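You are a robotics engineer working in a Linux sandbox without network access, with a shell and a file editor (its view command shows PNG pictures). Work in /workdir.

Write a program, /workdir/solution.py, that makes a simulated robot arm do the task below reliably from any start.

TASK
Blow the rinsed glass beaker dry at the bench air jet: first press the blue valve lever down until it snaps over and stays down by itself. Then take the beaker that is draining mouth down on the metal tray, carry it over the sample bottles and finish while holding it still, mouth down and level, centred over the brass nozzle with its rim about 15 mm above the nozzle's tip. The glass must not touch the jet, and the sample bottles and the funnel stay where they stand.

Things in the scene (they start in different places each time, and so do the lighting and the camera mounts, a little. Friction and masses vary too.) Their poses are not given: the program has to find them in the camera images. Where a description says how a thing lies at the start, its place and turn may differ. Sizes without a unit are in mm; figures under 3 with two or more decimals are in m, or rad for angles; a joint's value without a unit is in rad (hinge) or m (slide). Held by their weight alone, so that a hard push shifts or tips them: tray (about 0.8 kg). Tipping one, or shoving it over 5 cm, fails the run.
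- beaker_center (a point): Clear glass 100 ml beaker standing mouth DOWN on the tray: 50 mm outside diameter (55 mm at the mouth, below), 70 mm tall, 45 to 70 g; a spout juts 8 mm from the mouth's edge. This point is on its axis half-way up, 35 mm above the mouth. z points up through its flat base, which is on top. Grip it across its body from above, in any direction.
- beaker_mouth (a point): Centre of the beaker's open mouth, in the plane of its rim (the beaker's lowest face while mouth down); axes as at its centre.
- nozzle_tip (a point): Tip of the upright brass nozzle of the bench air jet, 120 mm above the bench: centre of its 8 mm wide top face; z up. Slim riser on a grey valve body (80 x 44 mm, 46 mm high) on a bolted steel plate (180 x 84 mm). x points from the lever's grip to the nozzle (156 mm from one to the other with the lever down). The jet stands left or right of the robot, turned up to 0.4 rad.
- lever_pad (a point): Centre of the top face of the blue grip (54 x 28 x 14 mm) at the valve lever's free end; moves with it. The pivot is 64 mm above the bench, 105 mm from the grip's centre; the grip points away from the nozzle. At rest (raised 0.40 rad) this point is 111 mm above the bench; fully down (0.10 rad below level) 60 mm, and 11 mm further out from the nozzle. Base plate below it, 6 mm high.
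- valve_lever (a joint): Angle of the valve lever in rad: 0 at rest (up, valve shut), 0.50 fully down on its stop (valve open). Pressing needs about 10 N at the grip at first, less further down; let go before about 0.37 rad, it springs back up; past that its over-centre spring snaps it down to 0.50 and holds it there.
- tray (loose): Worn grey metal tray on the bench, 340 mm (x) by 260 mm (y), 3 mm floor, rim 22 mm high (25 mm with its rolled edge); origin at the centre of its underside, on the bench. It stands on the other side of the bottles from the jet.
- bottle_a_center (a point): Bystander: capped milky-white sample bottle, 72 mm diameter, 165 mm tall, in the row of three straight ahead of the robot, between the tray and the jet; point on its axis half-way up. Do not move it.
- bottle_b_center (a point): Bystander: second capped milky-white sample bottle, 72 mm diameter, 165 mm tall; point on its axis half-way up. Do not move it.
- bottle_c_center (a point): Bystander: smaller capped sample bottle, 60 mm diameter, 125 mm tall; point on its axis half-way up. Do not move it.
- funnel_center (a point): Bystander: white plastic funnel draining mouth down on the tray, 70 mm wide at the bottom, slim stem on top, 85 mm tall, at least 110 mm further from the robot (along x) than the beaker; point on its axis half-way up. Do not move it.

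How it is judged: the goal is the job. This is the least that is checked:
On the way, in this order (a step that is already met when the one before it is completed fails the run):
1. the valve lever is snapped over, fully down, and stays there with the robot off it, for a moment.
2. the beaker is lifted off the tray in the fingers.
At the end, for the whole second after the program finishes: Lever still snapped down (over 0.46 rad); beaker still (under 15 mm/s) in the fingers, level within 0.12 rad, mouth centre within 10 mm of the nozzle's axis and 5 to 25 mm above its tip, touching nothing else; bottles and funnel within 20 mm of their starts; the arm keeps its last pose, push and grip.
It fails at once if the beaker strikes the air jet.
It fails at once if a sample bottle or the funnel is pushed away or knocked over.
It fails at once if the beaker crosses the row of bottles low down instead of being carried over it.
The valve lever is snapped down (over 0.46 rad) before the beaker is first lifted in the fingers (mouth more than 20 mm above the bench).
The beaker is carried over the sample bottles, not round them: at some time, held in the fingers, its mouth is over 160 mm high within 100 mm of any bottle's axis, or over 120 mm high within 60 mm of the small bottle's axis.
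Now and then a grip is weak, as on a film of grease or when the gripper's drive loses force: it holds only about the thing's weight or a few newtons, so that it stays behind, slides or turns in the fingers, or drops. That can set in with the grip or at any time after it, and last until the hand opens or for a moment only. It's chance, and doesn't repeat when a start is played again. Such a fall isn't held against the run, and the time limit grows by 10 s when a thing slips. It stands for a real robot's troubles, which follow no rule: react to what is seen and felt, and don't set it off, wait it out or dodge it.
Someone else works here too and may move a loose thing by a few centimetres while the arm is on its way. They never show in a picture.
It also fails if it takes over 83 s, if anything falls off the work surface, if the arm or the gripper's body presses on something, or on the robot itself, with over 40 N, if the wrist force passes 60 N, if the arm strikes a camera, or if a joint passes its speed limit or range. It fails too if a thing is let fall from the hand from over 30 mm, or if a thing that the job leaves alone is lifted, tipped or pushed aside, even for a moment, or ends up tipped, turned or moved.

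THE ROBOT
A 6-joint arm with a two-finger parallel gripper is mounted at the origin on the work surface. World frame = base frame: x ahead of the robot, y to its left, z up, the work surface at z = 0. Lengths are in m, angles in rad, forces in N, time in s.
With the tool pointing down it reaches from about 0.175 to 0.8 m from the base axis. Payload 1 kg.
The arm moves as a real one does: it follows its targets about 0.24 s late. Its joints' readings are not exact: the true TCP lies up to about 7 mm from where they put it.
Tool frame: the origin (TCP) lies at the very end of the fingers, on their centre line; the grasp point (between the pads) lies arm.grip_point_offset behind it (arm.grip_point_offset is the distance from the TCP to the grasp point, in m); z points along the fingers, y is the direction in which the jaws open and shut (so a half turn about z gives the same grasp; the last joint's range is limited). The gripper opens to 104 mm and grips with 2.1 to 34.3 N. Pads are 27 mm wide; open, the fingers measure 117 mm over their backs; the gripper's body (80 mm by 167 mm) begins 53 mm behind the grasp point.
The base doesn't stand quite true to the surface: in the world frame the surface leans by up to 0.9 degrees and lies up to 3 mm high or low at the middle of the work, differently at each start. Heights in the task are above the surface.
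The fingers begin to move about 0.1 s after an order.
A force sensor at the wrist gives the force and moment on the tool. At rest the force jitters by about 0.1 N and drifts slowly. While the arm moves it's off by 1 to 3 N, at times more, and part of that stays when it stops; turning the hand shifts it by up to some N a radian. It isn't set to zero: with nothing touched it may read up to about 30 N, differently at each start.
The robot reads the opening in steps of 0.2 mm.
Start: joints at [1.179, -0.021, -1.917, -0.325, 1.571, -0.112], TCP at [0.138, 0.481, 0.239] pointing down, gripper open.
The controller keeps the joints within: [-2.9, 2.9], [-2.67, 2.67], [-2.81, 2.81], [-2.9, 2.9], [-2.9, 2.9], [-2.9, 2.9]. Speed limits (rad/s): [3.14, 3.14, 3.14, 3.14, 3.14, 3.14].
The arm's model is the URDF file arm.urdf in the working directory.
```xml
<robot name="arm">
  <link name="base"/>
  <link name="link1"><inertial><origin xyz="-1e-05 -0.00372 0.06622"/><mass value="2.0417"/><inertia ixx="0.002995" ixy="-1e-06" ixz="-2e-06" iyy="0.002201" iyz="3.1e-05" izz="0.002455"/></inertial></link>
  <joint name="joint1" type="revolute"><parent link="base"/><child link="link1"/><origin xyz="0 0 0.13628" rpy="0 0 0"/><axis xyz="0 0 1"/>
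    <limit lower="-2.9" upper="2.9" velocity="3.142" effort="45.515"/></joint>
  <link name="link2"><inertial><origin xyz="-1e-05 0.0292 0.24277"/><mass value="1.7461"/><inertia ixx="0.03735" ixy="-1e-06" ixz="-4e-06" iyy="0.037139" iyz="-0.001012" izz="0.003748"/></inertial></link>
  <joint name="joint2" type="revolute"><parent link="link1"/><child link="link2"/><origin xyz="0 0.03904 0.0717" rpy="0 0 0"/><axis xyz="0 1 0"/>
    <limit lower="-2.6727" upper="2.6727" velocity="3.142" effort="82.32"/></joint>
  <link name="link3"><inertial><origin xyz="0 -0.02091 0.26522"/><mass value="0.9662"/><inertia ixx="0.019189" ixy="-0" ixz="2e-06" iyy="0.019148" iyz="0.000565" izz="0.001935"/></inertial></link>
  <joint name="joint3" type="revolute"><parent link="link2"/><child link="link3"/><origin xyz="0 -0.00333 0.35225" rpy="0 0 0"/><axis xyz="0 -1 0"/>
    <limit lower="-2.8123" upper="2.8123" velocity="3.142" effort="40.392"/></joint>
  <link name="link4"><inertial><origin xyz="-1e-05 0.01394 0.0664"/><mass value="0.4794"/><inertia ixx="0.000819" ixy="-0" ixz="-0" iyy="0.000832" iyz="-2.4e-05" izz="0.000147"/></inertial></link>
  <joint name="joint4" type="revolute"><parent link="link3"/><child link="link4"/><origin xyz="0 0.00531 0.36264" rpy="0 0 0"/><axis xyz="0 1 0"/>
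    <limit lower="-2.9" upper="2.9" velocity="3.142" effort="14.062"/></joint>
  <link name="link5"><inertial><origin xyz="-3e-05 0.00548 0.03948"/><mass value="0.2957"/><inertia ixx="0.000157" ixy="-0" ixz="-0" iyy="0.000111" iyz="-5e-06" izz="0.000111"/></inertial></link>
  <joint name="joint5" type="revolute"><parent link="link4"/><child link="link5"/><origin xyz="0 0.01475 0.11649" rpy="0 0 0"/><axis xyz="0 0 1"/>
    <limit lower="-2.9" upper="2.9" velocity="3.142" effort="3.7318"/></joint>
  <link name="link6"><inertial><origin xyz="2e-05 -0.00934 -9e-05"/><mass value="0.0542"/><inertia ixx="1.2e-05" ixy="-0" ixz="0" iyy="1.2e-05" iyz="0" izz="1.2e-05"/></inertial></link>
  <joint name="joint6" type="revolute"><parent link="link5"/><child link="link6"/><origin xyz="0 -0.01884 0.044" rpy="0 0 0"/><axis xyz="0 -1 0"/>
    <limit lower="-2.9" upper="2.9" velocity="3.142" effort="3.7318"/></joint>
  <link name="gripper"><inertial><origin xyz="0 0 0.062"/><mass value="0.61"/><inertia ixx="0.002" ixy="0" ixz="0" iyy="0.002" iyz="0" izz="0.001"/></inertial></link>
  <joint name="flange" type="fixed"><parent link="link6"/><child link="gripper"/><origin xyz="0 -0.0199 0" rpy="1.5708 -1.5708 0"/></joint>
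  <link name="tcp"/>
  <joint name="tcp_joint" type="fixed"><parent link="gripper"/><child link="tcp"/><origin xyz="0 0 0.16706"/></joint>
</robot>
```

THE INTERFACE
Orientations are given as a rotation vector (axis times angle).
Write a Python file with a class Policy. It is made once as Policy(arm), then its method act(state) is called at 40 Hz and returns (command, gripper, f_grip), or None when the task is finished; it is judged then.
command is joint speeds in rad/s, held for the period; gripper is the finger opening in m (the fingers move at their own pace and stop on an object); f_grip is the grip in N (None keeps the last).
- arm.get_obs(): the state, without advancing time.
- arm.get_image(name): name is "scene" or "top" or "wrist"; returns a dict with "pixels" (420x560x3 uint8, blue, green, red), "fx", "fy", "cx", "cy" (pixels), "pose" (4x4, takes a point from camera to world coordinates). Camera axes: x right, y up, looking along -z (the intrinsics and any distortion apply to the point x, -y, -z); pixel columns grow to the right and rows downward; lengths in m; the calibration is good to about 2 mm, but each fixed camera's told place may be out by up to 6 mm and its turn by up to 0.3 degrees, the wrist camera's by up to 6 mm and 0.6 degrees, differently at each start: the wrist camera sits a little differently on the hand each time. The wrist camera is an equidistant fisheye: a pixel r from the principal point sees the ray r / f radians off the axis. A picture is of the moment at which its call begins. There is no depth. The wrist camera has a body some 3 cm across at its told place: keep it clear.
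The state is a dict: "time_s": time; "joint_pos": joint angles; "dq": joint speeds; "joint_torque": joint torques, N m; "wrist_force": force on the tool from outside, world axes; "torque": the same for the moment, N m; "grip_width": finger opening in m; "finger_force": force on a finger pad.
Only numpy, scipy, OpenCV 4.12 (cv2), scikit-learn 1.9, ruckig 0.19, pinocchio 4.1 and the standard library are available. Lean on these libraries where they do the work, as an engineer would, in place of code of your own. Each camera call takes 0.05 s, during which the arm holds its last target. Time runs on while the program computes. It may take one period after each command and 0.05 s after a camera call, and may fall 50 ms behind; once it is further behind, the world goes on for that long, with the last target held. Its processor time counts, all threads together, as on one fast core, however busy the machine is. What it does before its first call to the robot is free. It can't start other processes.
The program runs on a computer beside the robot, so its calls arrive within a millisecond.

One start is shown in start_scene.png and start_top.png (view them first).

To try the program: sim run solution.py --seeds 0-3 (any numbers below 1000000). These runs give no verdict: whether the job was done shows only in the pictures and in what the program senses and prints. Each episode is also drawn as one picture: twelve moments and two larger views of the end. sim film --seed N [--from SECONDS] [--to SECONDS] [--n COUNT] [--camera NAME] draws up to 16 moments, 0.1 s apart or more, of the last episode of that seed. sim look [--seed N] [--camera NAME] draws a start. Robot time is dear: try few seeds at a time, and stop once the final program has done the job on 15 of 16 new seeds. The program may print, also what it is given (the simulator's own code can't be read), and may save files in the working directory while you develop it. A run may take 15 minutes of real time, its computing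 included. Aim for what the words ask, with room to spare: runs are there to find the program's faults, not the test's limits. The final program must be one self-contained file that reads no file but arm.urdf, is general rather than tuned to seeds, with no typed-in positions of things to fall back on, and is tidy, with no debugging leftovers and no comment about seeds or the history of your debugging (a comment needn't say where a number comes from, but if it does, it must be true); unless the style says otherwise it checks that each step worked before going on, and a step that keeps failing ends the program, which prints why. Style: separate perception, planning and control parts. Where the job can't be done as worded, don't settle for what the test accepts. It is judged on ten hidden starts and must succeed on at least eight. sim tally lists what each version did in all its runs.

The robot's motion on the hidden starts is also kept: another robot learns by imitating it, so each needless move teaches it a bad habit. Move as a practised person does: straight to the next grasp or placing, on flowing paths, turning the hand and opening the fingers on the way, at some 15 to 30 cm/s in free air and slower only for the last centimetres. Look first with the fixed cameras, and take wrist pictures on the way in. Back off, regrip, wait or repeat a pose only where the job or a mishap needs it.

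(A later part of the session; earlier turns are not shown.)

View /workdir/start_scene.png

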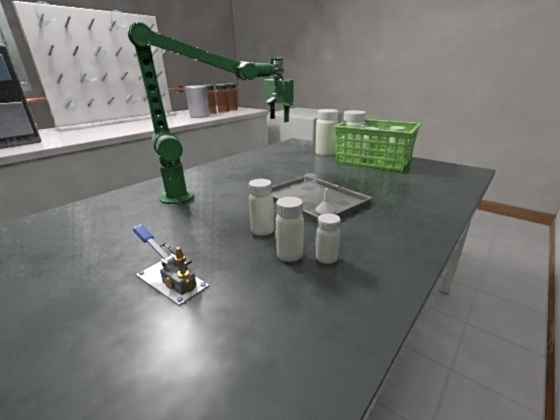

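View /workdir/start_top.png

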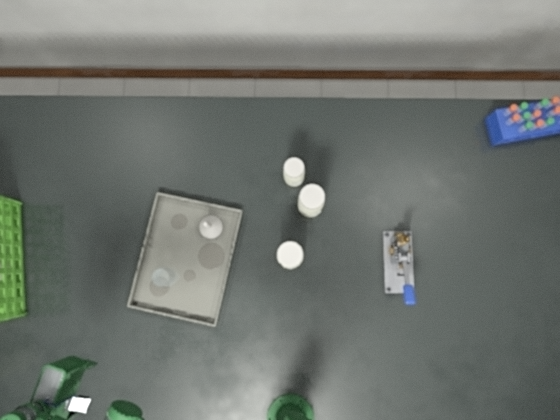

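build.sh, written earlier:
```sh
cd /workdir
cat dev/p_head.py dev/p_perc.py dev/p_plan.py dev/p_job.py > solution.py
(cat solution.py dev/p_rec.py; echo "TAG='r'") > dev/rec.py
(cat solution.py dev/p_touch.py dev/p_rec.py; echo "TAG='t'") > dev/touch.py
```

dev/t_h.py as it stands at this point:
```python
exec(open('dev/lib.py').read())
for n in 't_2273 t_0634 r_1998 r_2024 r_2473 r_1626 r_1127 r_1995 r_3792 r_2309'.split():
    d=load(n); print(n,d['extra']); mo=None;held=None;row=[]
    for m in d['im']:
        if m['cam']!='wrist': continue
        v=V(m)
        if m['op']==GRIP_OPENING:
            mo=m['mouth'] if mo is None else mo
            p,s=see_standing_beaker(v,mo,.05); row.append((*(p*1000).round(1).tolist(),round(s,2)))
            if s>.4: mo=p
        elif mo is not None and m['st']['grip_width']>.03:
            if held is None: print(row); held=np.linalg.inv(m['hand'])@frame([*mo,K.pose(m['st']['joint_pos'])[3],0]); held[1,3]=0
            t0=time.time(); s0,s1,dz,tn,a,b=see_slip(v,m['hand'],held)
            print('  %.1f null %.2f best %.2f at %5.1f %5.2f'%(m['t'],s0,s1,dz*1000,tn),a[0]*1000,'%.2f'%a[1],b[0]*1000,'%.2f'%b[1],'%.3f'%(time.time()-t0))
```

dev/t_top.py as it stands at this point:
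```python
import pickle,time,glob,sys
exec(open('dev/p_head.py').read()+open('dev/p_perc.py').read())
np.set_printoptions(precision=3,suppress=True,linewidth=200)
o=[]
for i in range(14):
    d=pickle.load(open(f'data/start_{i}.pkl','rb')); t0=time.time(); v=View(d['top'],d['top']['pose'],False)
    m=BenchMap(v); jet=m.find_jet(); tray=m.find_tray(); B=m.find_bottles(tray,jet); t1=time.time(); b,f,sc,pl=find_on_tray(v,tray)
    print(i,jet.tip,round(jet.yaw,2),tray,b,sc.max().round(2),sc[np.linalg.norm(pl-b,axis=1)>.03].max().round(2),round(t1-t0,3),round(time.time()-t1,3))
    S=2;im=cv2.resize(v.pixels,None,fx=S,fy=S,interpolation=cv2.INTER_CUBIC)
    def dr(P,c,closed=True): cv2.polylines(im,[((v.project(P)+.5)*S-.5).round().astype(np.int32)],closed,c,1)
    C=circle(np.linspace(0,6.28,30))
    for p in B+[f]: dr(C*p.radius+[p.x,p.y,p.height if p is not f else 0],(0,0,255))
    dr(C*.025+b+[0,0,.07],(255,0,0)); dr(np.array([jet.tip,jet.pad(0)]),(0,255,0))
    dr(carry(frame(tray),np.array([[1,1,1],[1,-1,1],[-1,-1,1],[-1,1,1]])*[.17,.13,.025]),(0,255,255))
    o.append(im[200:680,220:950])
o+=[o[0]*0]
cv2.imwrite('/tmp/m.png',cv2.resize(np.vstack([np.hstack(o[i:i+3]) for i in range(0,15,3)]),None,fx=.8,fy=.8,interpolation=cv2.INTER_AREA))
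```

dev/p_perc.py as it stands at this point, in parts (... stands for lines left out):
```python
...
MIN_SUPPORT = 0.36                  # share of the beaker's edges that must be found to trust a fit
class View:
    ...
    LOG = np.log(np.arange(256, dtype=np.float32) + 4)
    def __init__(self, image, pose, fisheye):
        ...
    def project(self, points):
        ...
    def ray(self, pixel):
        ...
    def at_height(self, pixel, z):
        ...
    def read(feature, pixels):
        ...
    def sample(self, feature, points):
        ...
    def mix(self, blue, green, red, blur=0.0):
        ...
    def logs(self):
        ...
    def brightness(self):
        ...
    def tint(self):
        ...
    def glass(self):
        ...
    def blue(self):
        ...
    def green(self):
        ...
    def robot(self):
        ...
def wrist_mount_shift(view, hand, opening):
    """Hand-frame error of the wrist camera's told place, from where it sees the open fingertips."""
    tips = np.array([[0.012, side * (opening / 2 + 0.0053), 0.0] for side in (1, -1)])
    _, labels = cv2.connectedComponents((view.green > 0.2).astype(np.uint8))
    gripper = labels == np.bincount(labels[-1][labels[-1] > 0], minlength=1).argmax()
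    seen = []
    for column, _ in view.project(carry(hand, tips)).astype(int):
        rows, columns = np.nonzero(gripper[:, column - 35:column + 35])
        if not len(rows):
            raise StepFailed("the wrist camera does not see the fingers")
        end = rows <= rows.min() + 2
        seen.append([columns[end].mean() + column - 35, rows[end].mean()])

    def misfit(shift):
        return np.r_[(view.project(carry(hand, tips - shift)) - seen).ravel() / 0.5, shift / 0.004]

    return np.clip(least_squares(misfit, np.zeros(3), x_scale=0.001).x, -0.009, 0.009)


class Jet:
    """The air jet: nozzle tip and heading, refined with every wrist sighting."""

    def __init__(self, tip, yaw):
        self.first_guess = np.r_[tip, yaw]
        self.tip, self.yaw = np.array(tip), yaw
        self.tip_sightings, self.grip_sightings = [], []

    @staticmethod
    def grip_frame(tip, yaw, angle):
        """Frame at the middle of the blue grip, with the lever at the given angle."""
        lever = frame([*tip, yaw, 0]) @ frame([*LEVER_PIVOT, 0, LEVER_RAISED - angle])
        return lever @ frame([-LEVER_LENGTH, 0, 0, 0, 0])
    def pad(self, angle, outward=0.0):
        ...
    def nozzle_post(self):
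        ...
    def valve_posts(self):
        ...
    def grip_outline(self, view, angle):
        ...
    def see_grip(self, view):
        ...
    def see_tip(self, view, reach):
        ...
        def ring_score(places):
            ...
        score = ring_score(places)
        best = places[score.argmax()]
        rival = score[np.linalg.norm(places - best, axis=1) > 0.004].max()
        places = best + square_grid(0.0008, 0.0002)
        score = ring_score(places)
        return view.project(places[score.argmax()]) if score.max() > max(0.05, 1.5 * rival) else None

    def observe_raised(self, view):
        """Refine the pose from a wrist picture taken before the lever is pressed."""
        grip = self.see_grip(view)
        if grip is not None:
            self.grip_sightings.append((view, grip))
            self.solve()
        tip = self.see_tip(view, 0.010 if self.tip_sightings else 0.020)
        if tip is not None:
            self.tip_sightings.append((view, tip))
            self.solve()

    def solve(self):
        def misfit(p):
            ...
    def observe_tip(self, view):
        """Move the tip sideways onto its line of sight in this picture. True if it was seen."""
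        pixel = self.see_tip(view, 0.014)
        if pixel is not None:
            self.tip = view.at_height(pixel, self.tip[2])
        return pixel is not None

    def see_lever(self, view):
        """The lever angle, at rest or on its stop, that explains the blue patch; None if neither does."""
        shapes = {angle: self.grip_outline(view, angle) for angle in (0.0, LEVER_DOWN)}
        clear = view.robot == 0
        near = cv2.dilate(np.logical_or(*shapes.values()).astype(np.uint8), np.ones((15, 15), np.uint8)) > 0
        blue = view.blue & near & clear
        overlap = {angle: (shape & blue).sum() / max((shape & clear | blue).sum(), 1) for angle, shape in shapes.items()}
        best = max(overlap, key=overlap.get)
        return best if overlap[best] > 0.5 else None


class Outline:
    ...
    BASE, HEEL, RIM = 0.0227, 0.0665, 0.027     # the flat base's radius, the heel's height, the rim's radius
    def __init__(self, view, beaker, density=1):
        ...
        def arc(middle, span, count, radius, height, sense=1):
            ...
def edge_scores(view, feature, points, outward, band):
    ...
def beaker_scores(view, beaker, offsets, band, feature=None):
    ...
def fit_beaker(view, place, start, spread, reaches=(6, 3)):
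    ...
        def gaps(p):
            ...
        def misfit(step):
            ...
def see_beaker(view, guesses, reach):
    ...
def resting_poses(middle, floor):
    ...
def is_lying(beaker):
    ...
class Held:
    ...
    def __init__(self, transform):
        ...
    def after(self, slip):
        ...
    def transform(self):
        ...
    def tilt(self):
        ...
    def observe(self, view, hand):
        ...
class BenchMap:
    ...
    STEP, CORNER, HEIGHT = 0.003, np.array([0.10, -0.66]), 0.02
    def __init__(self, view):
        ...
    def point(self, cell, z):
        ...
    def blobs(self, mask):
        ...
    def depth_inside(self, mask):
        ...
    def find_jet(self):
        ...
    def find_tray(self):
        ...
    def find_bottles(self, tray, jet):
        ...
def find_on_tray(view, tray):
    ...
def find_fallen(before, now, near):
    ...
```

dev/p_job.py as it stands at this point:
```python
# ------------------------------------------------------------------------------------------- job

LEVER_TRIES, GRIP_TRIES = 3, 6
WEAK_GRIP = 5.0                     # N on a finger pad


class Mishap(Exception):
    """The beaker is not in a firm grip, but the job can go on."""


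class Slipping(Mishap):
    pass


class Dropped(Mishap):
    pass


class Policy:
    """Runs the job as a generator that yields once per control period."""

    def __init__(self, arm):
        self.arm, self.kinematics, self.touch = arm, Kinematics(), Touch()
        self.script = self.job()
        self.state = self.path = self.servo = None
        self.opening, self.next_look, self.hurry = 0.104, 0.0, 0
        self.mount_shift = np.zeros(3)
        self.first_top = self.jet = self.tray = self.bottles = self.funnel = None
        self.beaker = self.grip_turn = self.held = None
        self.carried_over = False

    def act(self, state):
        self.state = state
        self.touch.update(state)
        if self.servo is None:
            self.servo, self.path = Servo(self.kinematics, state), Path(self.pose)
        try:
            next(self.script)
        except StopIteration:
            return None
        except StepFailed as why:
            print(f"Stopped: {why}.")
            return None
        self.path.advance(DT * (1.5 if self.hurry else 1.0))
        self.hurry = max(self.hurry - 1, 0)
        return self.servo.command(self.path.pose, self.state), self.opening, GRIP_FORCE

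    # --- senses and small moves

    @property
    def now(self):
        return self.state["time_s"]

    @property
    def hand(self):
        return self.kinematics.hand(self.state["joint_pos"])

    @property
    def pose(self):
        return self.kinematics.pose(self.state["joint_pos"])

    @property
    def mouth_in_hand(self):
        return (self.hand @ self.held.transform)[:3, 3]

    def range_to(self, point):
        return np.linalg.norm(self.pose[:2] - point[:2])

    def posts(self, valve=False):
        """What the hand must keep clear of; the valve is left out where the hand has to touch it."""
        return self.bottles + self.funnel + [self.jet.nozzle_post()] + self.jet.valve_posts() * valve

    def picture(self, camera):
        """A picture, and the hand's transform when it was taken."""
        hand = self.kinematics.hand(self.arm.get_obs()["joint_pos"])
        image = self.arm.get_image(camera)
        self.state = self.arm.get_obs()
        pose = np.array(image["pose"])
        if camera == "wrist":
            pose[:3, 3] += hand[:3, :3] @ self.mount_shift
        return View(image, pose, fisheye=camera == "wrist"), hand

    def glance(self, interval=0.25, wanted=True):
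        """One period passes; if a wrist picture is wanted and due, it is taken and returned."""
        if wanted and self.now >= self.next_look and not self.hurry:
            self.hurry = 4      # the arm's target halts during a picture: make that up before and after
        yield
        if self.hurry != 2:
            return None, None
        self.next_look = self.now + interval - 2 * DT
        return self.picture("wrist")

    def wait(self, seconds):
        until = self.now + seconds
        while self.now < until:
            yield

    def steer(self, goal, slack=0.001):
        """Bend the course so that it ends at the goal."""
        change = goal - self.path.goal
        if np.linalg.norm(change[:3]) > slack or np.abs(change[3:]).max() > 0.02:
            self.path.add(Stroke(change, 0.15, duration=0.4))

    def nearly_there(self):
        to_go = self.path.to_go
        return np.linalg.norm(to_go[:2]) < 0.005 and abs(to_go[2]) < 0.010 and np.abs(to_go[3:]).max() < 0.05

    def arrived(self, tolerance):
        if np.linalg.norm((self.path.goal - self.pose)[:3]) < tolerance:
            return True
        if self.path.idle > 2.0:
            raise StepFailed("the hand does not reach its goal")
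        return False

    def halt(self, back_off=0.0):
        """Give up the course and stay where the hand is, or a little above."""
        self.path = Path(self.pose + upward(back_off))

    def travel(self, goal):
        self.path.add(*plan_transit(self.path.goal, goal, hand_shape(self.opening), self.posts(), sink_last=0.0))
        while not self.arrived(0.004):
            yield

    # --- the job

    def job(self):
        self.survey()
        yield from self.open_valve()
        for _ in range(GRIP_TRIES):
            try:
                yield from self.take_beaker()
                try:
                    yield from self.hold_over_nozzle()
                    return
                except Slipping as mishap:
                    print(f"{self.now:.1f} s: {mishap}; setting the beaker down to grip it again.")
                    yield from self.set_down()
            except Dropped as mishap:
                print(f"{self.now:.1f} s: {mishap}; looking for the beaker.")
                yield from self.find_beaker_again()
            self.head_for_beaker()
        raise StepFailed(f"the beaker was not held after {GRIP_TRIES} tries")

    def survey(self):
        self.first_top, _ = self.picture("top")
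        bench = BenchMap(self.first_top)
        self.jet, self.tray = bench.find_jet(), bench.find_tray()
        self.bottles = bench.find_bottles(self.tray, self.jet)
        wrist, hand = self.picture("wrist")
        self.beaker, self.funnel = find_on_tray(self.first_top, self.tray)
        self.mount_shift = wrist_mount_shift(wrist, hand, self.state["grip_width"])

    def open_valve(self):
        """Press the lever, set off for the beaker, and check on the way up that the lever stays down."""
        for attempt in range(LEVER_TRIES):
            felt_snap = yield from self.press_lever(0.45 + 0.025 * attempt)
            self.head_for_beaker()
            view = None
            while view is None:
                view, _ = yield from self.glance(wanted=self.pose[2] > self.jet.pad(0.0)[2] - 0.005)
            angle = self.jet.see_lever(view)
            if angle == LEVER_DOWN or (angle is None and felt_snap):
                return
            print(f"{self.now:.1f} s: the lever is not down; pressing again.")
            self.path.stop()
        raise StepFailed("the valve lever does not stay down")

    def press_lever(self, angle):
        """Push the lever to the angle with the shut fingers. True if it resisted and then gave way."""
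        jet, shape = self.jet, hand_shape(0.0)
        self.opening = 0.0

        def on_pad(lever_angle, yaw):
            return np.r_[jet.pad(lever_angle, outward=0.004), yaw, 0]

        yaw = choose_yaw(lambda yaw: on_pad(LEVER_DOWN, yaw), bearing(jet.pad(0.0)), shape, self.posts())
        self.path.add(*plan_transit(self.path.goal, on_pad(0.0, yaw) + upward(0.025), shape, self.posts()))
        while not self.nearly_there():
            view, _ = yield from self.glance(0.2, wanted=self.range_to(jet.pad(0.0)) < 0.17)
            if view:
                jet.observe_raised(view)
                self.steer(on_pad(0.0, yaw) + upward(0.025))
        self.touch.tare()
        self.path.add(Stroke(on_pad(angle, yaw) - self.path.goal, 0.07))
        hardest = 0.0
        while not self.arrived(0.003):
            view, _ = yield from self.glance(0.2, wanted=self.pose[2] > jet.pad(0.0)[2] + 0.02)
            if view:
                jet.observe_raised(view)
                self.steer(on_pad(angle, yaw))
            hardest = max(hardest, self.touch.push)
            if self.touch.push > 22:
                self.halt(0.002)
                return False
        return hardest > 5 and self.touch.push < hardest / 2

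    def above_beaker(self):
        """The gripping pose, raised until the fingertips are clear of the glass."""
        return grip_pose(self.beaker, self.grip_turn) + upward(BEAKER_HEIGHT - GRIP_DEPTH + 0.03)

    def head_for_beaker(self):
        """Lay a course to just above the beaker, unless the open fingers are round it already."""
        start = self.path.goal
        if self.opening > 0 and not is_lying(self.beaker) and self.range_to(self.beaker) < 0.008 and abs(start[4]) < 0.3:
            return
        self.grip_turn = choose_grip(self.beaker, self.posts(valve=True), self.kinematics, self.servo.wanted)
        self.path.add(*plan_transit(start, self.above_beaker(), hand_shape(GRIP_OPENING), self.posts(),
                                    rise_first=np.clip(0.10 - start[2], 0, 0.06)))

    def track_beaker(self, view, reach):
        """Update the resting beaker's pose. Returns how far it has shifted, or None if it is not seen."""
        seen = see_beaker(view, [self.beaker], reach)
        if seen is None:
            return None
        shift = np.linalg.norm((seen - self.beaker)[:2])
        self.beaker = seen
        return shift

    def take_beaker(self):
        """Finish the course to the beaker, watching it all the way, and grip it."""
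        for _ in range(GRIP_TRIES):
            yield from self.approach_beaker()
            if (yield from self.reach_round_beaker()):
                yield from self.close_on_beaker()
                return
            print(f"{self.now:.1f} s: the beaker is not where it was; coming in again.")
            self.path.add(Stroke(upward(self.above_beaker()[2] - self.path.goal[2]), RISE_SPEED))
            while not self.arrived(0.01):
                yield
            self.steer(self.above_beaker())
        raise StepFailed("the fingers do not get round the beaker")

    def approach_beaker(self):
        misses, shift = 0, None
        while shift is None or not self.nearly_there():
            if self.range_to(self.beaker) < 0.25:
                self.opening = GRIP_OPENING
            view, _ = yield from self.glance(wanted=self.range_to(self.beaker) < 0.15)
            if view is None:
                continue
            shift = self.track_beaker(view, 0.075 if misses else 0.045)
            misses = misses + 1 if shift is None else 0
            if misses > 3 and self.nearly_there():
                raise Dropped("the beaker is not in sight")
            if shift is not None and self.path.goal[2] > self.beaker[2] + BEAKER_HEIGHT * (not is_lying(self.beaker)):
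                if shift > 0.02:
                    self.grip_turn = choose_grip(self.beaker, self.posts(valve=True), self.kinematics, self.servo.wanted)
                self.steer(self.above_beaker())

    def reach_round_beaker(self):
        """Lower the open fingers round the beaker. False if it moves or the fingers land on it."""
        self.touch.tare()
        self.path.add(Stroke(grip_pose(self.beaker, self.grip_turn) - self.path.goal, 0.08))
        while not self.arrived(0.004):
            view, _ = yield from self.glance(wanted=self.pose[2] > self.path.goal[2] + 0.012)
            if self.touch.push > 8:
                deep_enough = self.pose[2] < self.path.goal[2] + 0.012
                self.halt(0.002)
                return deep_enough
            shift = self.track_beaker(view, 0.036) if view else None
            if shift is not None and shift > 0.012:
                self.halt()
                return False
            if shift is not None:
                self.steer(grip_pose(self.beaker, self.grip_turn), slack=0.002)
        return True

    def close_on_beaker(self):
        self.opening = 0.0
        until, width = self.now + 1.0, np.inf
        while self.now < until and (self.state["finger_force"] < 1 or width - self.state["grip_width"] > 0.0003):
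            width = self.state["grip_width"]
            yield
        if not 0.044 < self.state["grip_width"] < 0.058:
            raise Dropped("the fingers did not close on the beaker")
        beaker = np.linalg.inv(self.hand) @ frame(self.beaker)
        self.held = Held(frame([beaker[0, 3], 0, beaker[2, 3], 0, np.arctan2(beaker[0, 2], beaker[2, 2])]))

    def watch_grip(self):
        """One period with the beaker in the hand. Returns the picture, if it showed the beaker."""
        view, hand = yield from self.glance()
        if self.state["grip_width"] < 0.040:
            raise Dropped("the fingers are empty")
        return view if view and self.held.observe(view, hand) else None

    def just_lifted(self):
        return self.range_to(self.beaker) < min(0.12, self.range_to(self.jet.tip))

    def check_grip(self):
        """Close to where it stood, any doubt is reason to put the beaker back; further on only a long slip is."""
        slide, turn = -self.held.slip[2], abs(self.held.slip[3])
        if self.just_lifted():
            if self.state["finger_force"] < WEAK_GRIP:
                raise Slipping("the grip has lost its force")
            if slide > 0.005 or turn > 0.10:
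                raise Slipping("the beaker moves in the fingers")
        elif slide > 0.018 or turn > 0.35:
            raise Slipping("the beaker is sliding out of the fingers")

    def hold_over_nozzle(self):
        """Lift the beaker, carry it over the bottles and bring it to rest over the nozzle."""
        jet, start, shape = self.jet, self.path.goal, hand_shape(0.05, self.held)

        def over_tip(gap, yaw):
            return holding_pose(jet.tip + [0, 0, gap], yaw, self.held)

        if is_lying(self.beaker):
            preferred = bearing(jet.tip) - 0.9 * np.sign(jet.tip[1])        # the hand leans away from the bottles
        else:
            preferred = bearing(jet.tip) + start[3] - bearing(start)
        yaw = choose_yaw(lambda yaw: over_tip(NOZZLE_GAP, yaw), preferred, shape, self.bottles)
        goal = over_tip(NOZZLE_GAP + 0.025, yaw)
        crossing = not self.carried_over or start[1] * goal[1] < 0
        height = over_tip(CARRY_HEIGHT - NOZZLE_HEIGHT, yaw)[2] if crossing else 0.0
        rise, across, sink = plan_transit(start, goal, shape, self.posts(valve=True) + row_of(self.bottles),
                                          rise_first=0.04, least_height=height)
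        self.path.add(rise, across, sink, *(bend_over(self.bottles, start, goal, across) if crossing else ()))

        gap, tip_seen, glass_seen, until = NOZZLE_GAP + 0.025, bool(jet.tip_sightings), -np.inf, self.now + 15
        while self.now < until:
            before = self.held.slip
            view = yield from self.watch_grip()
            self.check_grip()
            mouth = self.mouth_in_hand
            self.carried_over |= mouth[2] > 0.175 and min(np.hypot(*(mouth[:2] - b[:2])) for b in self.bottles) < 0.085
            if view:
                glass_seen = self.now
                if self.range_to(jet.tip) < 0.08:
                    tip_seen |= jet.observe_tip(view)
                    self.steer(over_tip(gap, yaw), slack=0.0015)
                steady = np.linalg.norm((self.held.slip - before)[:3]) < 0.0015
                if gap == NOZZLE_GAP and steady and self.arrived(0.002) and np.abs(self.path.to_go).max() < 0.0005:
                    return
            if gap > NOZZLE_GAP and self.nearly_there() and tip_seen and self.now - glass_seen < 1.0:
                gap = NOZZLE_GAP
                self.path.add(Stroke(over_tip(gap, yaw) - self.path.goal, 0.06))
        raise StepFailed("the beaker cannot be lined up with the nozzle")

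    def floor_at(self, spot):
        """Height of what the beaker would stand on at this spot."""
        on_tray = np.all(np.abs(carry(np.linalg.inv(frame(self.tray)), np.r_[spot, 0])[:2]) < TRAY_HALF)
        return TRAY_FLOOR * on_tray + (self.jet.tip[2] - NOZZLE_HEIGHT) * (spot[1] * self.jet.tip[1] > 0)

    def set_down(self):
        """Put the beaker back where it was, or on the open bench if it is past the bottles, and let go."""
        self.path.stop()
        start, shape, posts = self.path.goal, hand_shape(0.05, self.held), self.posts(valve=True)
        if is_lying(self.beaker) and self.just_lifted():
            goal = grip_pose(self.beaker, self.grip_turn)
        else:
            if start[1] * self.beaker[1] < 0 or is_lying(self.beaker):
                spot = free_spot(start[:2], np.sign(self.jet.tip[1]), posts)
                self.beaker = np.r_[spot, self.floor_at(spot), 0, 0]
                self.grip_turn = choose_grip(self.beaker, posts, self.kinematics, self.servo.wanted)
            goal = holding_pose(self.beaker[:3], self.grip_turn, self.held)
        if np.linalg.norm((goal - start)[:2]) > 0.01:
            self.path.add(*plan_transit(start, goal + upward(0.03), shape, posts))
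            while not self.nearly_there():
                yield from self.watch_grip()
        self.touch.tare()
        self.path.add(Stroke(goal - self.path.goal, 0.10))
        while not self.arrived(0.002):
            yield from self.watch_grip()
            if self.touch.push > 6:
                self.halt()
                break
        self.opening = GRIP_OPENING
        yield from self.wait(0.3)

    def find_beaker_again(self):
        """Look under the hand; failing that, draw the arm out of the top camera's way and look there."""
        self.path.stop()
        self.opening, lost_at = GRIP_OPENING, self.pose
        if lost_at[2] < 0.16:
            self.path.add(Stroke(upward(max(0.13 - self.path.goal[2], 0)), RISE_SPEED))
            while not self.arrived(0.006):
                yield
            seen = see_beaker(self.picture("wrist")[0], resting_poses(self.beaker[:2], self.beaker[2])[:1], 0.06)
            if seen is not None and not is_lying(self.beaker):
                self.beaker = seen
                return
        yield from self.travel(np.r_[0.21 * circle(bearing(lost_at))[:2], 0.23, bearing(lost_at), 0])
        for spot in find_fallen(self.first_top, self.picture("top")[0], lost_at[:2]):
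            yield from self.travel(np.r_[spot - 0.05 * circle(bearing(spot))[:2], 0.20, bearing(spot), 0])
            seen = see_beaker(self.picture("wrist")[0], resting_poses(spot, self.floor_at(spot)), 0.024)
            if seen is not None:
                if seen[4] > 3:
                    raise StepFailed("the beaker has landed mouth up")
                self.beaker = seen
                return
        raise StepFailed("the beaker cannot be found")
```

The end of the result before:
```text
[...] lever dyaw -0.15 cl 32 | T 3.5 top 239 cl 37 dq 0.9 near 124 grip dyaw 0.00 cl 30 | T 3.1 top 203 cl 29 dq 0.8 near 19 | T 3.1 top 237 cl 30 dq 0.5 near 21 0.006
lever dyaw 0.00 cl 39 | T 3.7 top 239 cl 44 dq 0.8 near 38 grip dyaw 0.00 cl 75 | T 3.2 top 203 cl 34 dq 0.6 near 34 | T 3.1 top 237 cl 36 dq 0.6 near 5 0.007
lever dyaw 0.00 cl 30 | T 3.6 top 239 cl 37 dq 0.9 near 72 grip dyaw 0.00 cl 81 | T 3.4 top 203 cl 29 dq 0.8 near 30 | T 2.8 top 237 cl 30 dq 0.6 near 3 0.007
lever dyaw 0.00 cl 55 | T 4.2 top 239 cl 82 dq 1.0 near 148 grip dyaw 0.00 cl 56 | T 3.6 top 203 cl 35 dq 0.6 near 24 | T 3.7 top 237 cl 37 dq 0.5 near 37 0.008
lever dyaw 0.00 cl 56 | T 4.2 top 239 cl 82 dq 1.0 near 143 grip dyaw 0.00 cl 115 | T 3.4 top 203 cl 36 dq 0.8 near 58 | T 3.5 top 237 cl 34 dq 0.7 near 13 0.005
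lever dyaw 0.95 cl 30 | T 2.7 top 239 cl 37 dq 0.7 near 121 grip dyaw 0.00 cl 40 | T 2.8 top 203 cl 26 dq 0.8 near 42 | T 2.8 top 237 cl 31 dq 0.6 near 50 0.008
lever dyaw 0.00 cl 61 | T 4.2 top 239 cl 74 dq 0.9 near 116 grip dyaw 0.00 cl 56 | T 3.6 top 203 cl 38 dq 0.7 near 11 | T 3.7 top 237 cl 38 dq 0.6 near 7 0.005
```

```bash
cd /workdir; sim run dev/rec.py --seeds 12-17 | grep -v -e drawn -e printed:
```

```text
seed 12: ran (15.12 s)
  peaks (forces smoothed over 0.04 s; joint_speed as a share of its limit): {'wrist_N': 11.3, 'joint_speed': 0.27}
    mouth-tip mm [ 0.2 -1.1 15.6] tilt 0.009 slip [ 0.5 -0.   1.1 -7.1] tipz 118.9 n 3 over True minF 6.1
    saved r_2513 end 13.68
seed 13: ran (13.59 s, 0.07 s of it while the program computed)
  peaks (forces smoothed over 0.04 s; joint_speed as a share of its limit): {'wrist_N': 10.59, 'joint_speed': 0.23}
    mouth-tip mm [ 0.3 -1.6 16. ] tilt 0.011 slip [0.6 0.5 1.  9.3] tipz 119.7 n 2 over True minF 20.0
    saved r_3919 end 12.07
seed 14: ran (15.55 s)
  peaks (forces smoothed over 0.04 s; joint_speed as a share of its limit): {'wrist_N': 11.06, 'joint_speed': 0.37}
    mouth-tip mm [ 0.6 -0.2 16.3] tilt 0.002 slip [ 0.1  0.3 -1.3 -1.9] tipz 116.6 n 4 over True minF 9.4
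    saved r_1750 end 14.1
seed 15: stopped at 5.41 s: the force at the wrist passed 60 N (5.41 s)
  peaks (forces smoothed over 0.04 s; joint_speed as a share of its limit): {'wrist_N': 63.61, 'joint_speed': 0.32}
seed 16: ran (12.62 s)
  peaks (forces smoothed over 0.04 s; joint_speed as a share of its limit): {'wrist_N': 10.34, 'joint_speed': 0.26}
    mouth-tip mm [ 0.5 -0.4 16.6] tilt 0.01 slip [ 0.2  0.7 -0.3 10.3] tipz 116.9 n 6 over True minF 20.0
    saved r_1665 end 11.18
seed 17: ran (15.87 s)
  peaks (forces smoothed over 0.04 s; joint_speed as a share of its limit): {'wrist_N': 10.7, 'joint_speed': 0.28}
    mouth-tip mm [ 0.4 -0.2 15.5] tilt 0.006 slip [ 1.   0.2  1.5 -5.3] tipz 113.6 n 1 over True minF 20.0
    saved r_2384 end 14.43
6 run
```

```bash
cd /workdir; ls -t pics | head -8; sim film --seed 15 --from 3.9 --to 5.41 --n 12 --camera wrist;  sim film --seed 15 --from 4.6 --to 5.41 --n 6 --camera scene
```

```text
film_38_17.png
film_38_16.png
film_38_15.png
film_38_14.png
film_38_13.png
film_38_12.png
film_26_11.png
film_26_10.png
picture: /workdir/pics/part_0_15.png
picture: /workdir/pics/part_1_15.png
```

View /workdir/pics/part_0_15.png

View /workdir/pics/film_38_15.png

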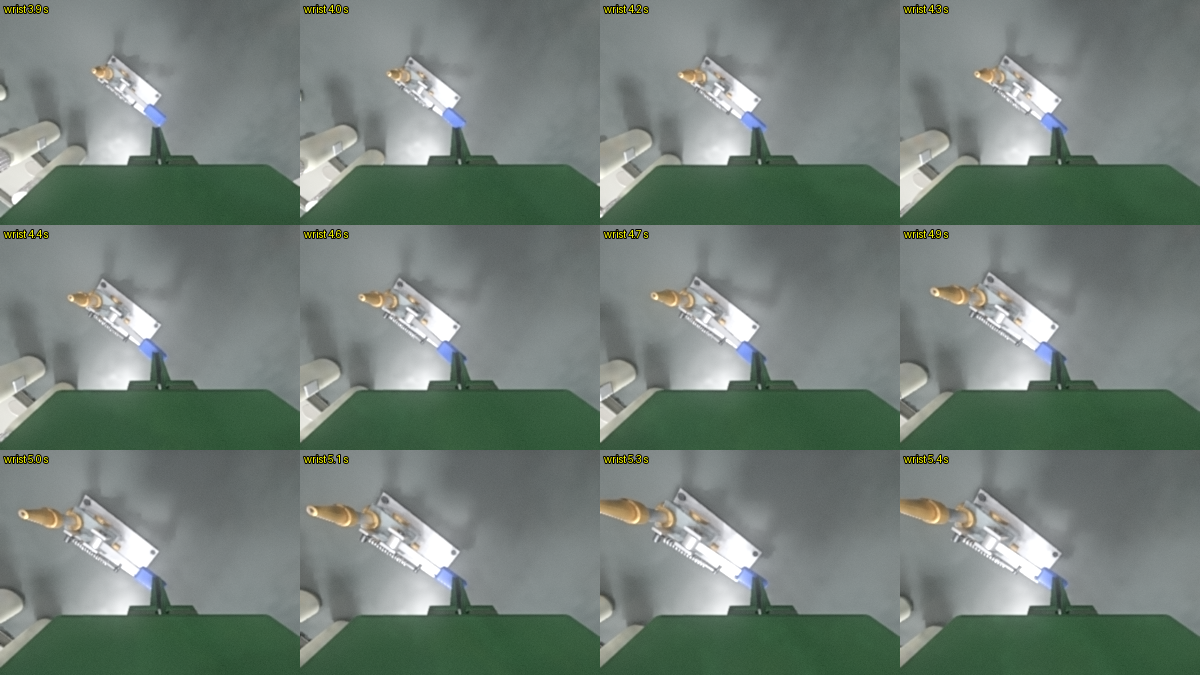

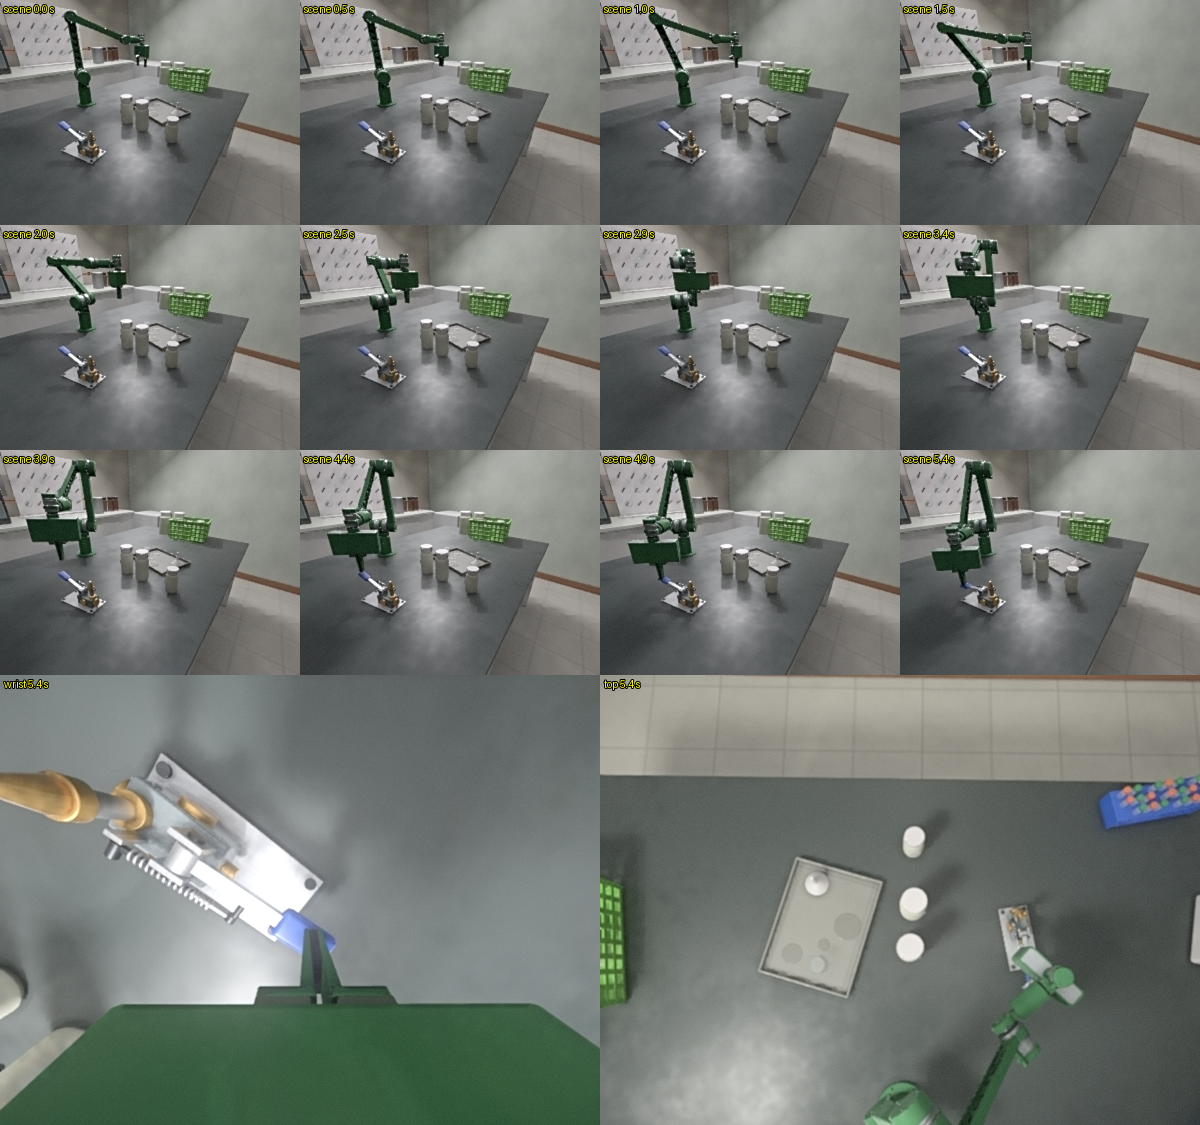

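```bash
cd /workdir; (cat dev/rec.py; cat <<'E'
_P=Policy
class Policy(_P):
    def job(s):
        s.survey()
        for _ in s.open_valve():
            if s.pose[2]<.125: return
            yield
TAG='l'
E
) > dev/tmp.py; sim run dev/tmp.py --seeds 15-15 | grep saved
cat > dev/t_j.py <<'E'
exec(open('dev/lib.py').read())
for n in sys.argv[1:]:
    d=load(n); jet=BenchMap(V(d['im'][0])).find_jet(); print(n,jet.tip*1000,round(jet.yaw,2))
    zs=[(l[0]['time_s'],K.pose(l[0]['joint_pos'])[2],l[0]['finger_force']) for l in d['log']]
    c=[z for z in zs if z[2]>.5][:1] or [(99,0,0)]
    for m in d['im'][2:]:
        if m['t']>c[0][0] or m['cam']!='wrist': break
        v=V(m); a=len(jet.tip_sightings),len(jet.grip_sightings); t0=time.time(); jet.observe_raised(v)
        if len(sys.argv)<6: print('   %.1f z%.0f'%(m['t'],m['hand'][2,3]*1000),v.project(jet.tip),len(jet.tip_sightings)-a[0],len(jet.grip_sightings)-a[1],jet.tip*1000,round(jet.yaw,2),round(time.time()-t0,3))
    rel=[z for z in zs if z[0]>c[0][0] and z[2]<.01][:1] or [(0,0,0)]
    fin=[(V(m),jet.see_tip(V(m),.014)) for m in d['im'] if m['cam']=='wrist' and m['t']>c[0][0]+4 and np.linalg.norm(m['hand'][:2,3]-jet.tip[:2])<.1 and m['hand'][2,3]>.14]
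    print('  ->',jet.tip*1000,len(jet.tip_sightings),len(jet.grip_sightings),'contact-pad %.1f release-pad %.1f'%((c[0][1]-jet.pad(0,.004)[2])*1000,(rel[0][1]-jet.pad(0,.004)[2])*1000),'final',[None if p is None else ((v.at_height(p,jet.tip[2])-jet.tip)[:2]*1000).round().astype(int).tolist() for v,p in fin])
E
OMP_NUM_THREADS=1 python dev/t_j.py l_1108 r_3919 r_2384;OMP_NUM_THREADS=1 python dev/t_j.py t_2273 t_0634 r_1998 r_2024 r_2473 r_1626 r_1995 r_3792 r_2309 r_2513 r_1750 r_1665 | grep -e '->'
```

```text
    saved l_1108 end 4.35
l_1108 [ 525.4 -311.1  120. ] 0.2
   3.2 z236 [340.2 -51.4] 0 1 [ 528.7 -308.9  119.7] 0.19 0.016
   3.4 z226 [251.2 -15.4] 0 1 [ 528.5 -310.3  116.6] 0.2 0.011
   3.6 z206 [178.4  38.2] 0 1 [ 527.7 -311.4  111.9] 0.21 0.018
   3.9 z176 [155.2  80.2] 1 1 [ 522.5 -324.6   88.8] 0.14 0.031
   4.0 z152 [134.1  93.9] 1 0 [ 523.1 -327.2   89.4] 0.12 0.015
   4.2 z133 [120.   97.3] 1 0 [ 522.8 -326.8   88.3] 0.12 0.015
  -> [ 522.8 -326.8   88.3] 3 4 contact-pad -81.2 release-pad -81.2 final []
r_3919 [582.6 182.2 120. ] 0.07
   1.6 z237 [534.6  93.3] 0 1 [572.6 180.2 120. ] 0.08 0.01
   1.8 z228 [483.8  59.7] 1 1 [572.1 184.6 119.8] 0.11 0.021
   2.0 z209 [430.   37.4] 1 1 [572.2 184.1 119.7] 0.11 0.017
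   2.2 z181 [386.1  20.6] 0 0 [572.2 184.1 119.7] 0.11 0.006
   2.5 z156 [378.5   9.1] 0 0 [572.2 184.1 119.7] 0.11 0.004
   2.7 z138 [390.3  -0.8] 0 0 [572.2 184.1 119.7] 0.11 0.003
  -> [572.2 184.1 119.7] 2 3 contact-pad 6.2 release-pad -37.8 final [[2, -2], [3, -2], [3, -2], [3, -2], [3, -2]]
r_2384 [ 598.6 -319.9  120. ] -0.02
   3.2 z235 [386.6 -66.7] 0 1 [ 606.5 -319.3  119.8] -0.02 0.008
   3.5 z224 [298.3 -46.8] 0 1 [ 606.7 -320.1  117.9] -0.02 0.008
   3.7 z200 [219.5  -1.5] 0 1 [ 606.6 -320.8  114.9] -0.02 0.008
   3.9 z174 [175.5  28.2] 0 1 [ 606.5 -321.   113.7] -0.02 0.008
   4.1 z152 [163.   32.5] 1 0 [ 606.3 -326.6  113.6] -0.05 0.021
   4.3 z133 [153.9  27.1] 0 0 [ 606.3 -326.6  113.6] -0.05 0.003
  -> [ 606.3 -326.6  113.6] 1 4 contact-pad 5.2 release-pad -38.0 final [[1, 0], [1, -1], [1, -1], [1, -1], [1, -1], [1, -1]]
  -> [ 591.7 -241.9  111.3] 2 4 contact-pad 7.9 release-pad -34.8 final [[0, -1], [0, -2], [0, -1], [0, -1], [0, -1], [0, -1], [0, -1], [0, -1], [0, -1]]
  -> [ 670.7 -221.4  111.4] 2 5 contact-pad 6.2 release-pad -36.3 final [[-1, -2], [0, -1], [0, -1], [-1, -1], [-1, -1], [-1, -2], None, None, [-1, -2], [-1, -1], [-1, -2], [-1, -2]]
  -> [612.4 211.4 118.5] 0 3 contact-pad 7.0 release-pad -36.0 final [[0, 4], [1, 4], [12, 14], None, [1, 4], [1, 4], [1, 4], [1, 4], [1, 4], [1, 4]]
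  -> [657.8 261.9 119.1] 2 3 contact-pad 6.2 release-pad -38.5 final [[2, -1], [2, -1], [2, -1], [2, -1], [3, -1], [2, -1]]
  -> [ 549.2 -127.8  119.9] 1 3 contact-pad 4.7 release-pad -36.5 final [[2, 0], None, [1, -1], [2, -1], [1, -1], [1, -1]]
  -> [ 535.4 -194.9  117.1] 0 2 contact-pad 3.5 release-pad -38.9 final [[2, -1], [1, -2], [1, -3], [1, -3], [1, -3], [1, -3]]
  -> [ 532.4 -115.5  118. ] 0 3 contact-pad 6.4 release-pad -36.8 final [[2, -3], [2, -2], [2, -2], None, None]
  -> [558.5 242.3 119.4] 1 2 contact-pad 7.6 release-pad -35.1 final [[1, -2], [1, -2], [2, -2], [2, -3], [2, -3], [2, -3]]
  -> [502.5 347.8 114.3] 1 2 contact-pad 1.7 release-pad -41.4 final [None, [1, 0], [1, 0], [1, 0], [1, 0]]
  -> [ 616.5 -272.8  118.9] 3 4 contact-pad 5.1 release-pad -37.3 final [[1, -1], [1, -1], [1, -1], [1, -1], [1, -1], [1, -1]]
  -> [ 551.3 -314.1  116.6] 4 4 contact-pad 5.6 release-pad -36.6 final [[1, -1], [0, -1], [0, -1], [0, -1], [0, -1]]
  -> [566.1 178.8 116.9] 6 2 contact-pad 7.5 release-pad -35.1 final [[1, -1], [1, -1], [2, -1], [2, -1], [1, -1], [2, -1]]
```

```bash
cd /workdir; python - <<'E'
s=open('dev/p_perc.py').read()
a=s.index("    def observe_raised"); b=s.index("    def see_lever")
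s=s[:a]+'''    def observe_grip(self, view):
        """Refine the jet's place from a wrist picture of the raised lever."""
        pixel = self.see_grip(view)
        if pixel is None:
            return
        self.grip_sightings.append((view, pixel))

        def misfit(tip):
            grip = self.grip_frame(tip, self.yaw, 0.0)[:3, 3]
            return np.concatenate([(tip - self.first_guess) / [0.010, 0.010, 0.004]]
                                  + [(seen.project(grip) - at) / 2.0 for seen, at in self.grip_sightings])

        self.tip = least_squares(misfit, self.tip, ftol=1e-3).x

    def feel_grip(self, z):
        """Correct the height from where the fingertips first met the raised grip."""
        self.tip = self.tip + [0, 0, np.clip(z - self.FIRST_CONTACT - self.pad(0.0)[2], -0.012, 0.012)]

    def observe_tip(self, view):
        """Sight the tip from above. Sightings count once two of them agree."""
        pixel = self.see_tip(view, 0.008 if self.tip_confirmed else 0.018)
        if pixel is None:
            return
        self.tip_sightings.append(view.at_height(pixel, self.tip[2]))
        agreeing = [tip for tip in self.tip_sightings if np.linalg.norm(tip - self.tip_sightings[-1]) < 0.003]
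        if len(agreeing) > max(1, len(self.tip_sightings) / 3):
            self.tip, self.tip_confirmed = np.mean(agreeing[-3:], 0), True

'''+s[b:]
s=s.replace('''refined with every wrist sighting."""

    def __init__(self, tip, yaw):
        self.first_guess = np.r_[tip, yaw]
        self.tip, self.yaw = np.array(tip), yaw
        self.tip_sightings, self.grip_sightings = [], []
''','''refined by sight and touch."""

    FIRST_CONTACT = 0.003           # the fingertips' edge meets the sloping grip this far above its middle

    def __init__(self, tip, yaw):
        self.first_guess, self.tip, self.yaw = np.array(tip), np.array(tip), yaw
        self.grip_sightings, self.tip_sightings, self.tip_confirmed = [], [], False
''')
open('dev/p_perc.py','w').write(s)
s=open('dev/p_job.py').read()
a=s.index("        hardest = 0.0"); b=s.index("    def above_beaker")
s=s[:a]+'''        hardest, touched = 0.0, False
        while not self.arrived(0.003):
            yield
            if not touched and (self.state["finger_force"] > 0.5 or self.touch.push > 6):
                touched = True
                if abs(self.pose[2] - jet.pad(0.0)[2]) < 0.02:
                    jet.feel_grip(self.pose[2])
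                    self.steer(on_pad(angle, yaw))
            hardest = max(hardest, self.touch.push)
            if self.touch.push > 22:
                self.halt(0.002)
                return False
        return hardest > 5 and self.touch.push < hardest / 2

'''+s[b:]
s=s.replace("jet.observe_raised","jet.observe_grip").replace("view, _ = yield from self.glance(0.2, wanted=self.range_to(jet","view, _ = yield from self.glance(wanted=self.range_to(jet")
s=s.replace("gap, tip_seen, glass_seen, until = NOZZLE_GAP + 0.025, bool(jet.tip_sightings), -np.inf, self.now + 15","gap, glass_seen, until = NOZZLE_GAP + 0.025, -np.inf, self.now + 15")
s=s.replace("and tip_seen and","and jet.tip_confirmed and").replace("tip_seen |= jet.observe_tip","jet.observe_tip")
s=s.replace("0.45 + 0.025 * attempt","0.455 + 0.02 * attempt")
open('dev/p_job.py','w').write(s)
E
sh dev/build.sh
cat > dev/t_j.py <<'E'
exec(open('dev/lib.py').read())
for n in sys.argv[1:]:
    d=load(n); jet=BenchMap(V(d['im'][0])).find_jet()
    zs=[(l[0]['time_s'],K.pose(l[0]['joint_pos'])[2],l[0]['finger_force']) for l in d['log']]
    c=[z for z in zs if z[2]>.5][:1] or [(99,.115,0)]
    for m in d['im'][2:]:
        if m['t']>c[0][0] or m['cam']!='wrist': break
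        jet.observe_grip(V(m))
    z0=jet.tip[2]; jet.feel_grip(c[0][1]); t0=jet.tip.copy(); r=[]
    for m in d['im']:
        if m['cam']=='wrist' and m['t']>c[0][0]+4 and np.linalg.norm(m['hand'][:2,3]-jet.tip[:2])<.12 and m['hand'][2,3]>.14:
            k=len(jet.tip_sightings); jet.observe_tip(V(m)); r.append(None if k==len(jet.tip_sightings) else ((jet.tip_sightings[-1]-t0)[:2]*1000).round().astype(int).tolist())
    print(n,len(jet.grip_sightings),'z vis %.1f touch %.1f'%(z0*1000,t0[2]*1000),d['extra'] and round(d['extra']['zt']*1000,1),r)
E
OMP_NUM_THREADS=1 python dev/t_j.py l_1108 r_3919 r_2384 t_2273 t_0634 r_1998 r_2024 r_2473 r_1626 r_1127 r_1995 r_3792 r_2309 r_2513 r_1750 r_1665
```

```text
l_1108 4 z vis 114.3 touch 120.7 None []
r_3919 3 z vis 120.1 touch 124.4 None [[3, 0], [3, 3], [4, 4], [4, 4], [4, 4], [4, 4]]
r_2384 4 z vis 115.8 touch 117.4 None [[1, -3], [2, -5], [2, -6], [2, -6], [2, -6], [2, -6], [2, -6]]
t_2273 4 z vis 118.0 touch 117.7 112.5 [[0, -2], [-1, -2], [0, -2], [0, -2], [0, -2], [0, -2], [0, -2], [0, -2], [0, -2]]
t_0634 5 z vis 113.7 touch 116.2 113.5 [[1, -3], [0, 0], [0, -2], [0, -2], [0, -2], [1, -3], None, None, [1, -3], [1, -2], [1, -3], [1, -3]]
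r_1998 3 z vis 119.0 touch 124.1 None [[2, 3], [2, 4], None, None, [4, 4], [4, 5], [4, 4], [3, 4], [3, 4], [3, 4]]
r_2024 3 z vis 119.0 touch 123.9 None [[3, 2], [4, 3], [4, 3], [4, 3], [4, 4], [4, 4]]
r_2473 3 z vis 119.2 touch 123.2 None [[3, -1], None, [3, -2], [3, -3], [3, -3], [3, -3]]
r_1626 2 z vis 118.6 touch 119.2 None [[1, -3], [0, -4], [0, -5], [0, -5], [0, -5], [1, -6]]
r_1127 3 z vis 118.7 touch 121.2 None [[2, -2], [2, -2], [3, -2], [3, -2], [3, -2], [3, -2]]
r_1995 3 z vis 118.7 touch 123.0 None [[4, -3], [4, -3], [4, -4], None, None]
r_3792 2 z vis 119.8 touch 125.6 None [[2, 3], [2, 5], [3, 5], [3, 5], [3, 5], [3, 5]]
r_2309 2 z vis 118.8 touch 114.6 None [None, None, [3, 5], [3, 5], [3, 5], [3, 5]]
r_2513 4 z vis 117.6 touch 122.5 None [[2, -1], [2, -2], [2, -3], [2, -3], [2, -3], [2, -3]]
r_1750 4 z vis 116.7 touch 120.8 None [[3, -2], [3, -3], [3, -4], [3, -5], [3, -5], [3, -5]]
r_1665 2 z vis 119.4 touch 122.9 None [[2, 1], [2, 3], [2, 3], [3, 3], [3, 4], [3, 4]]
```

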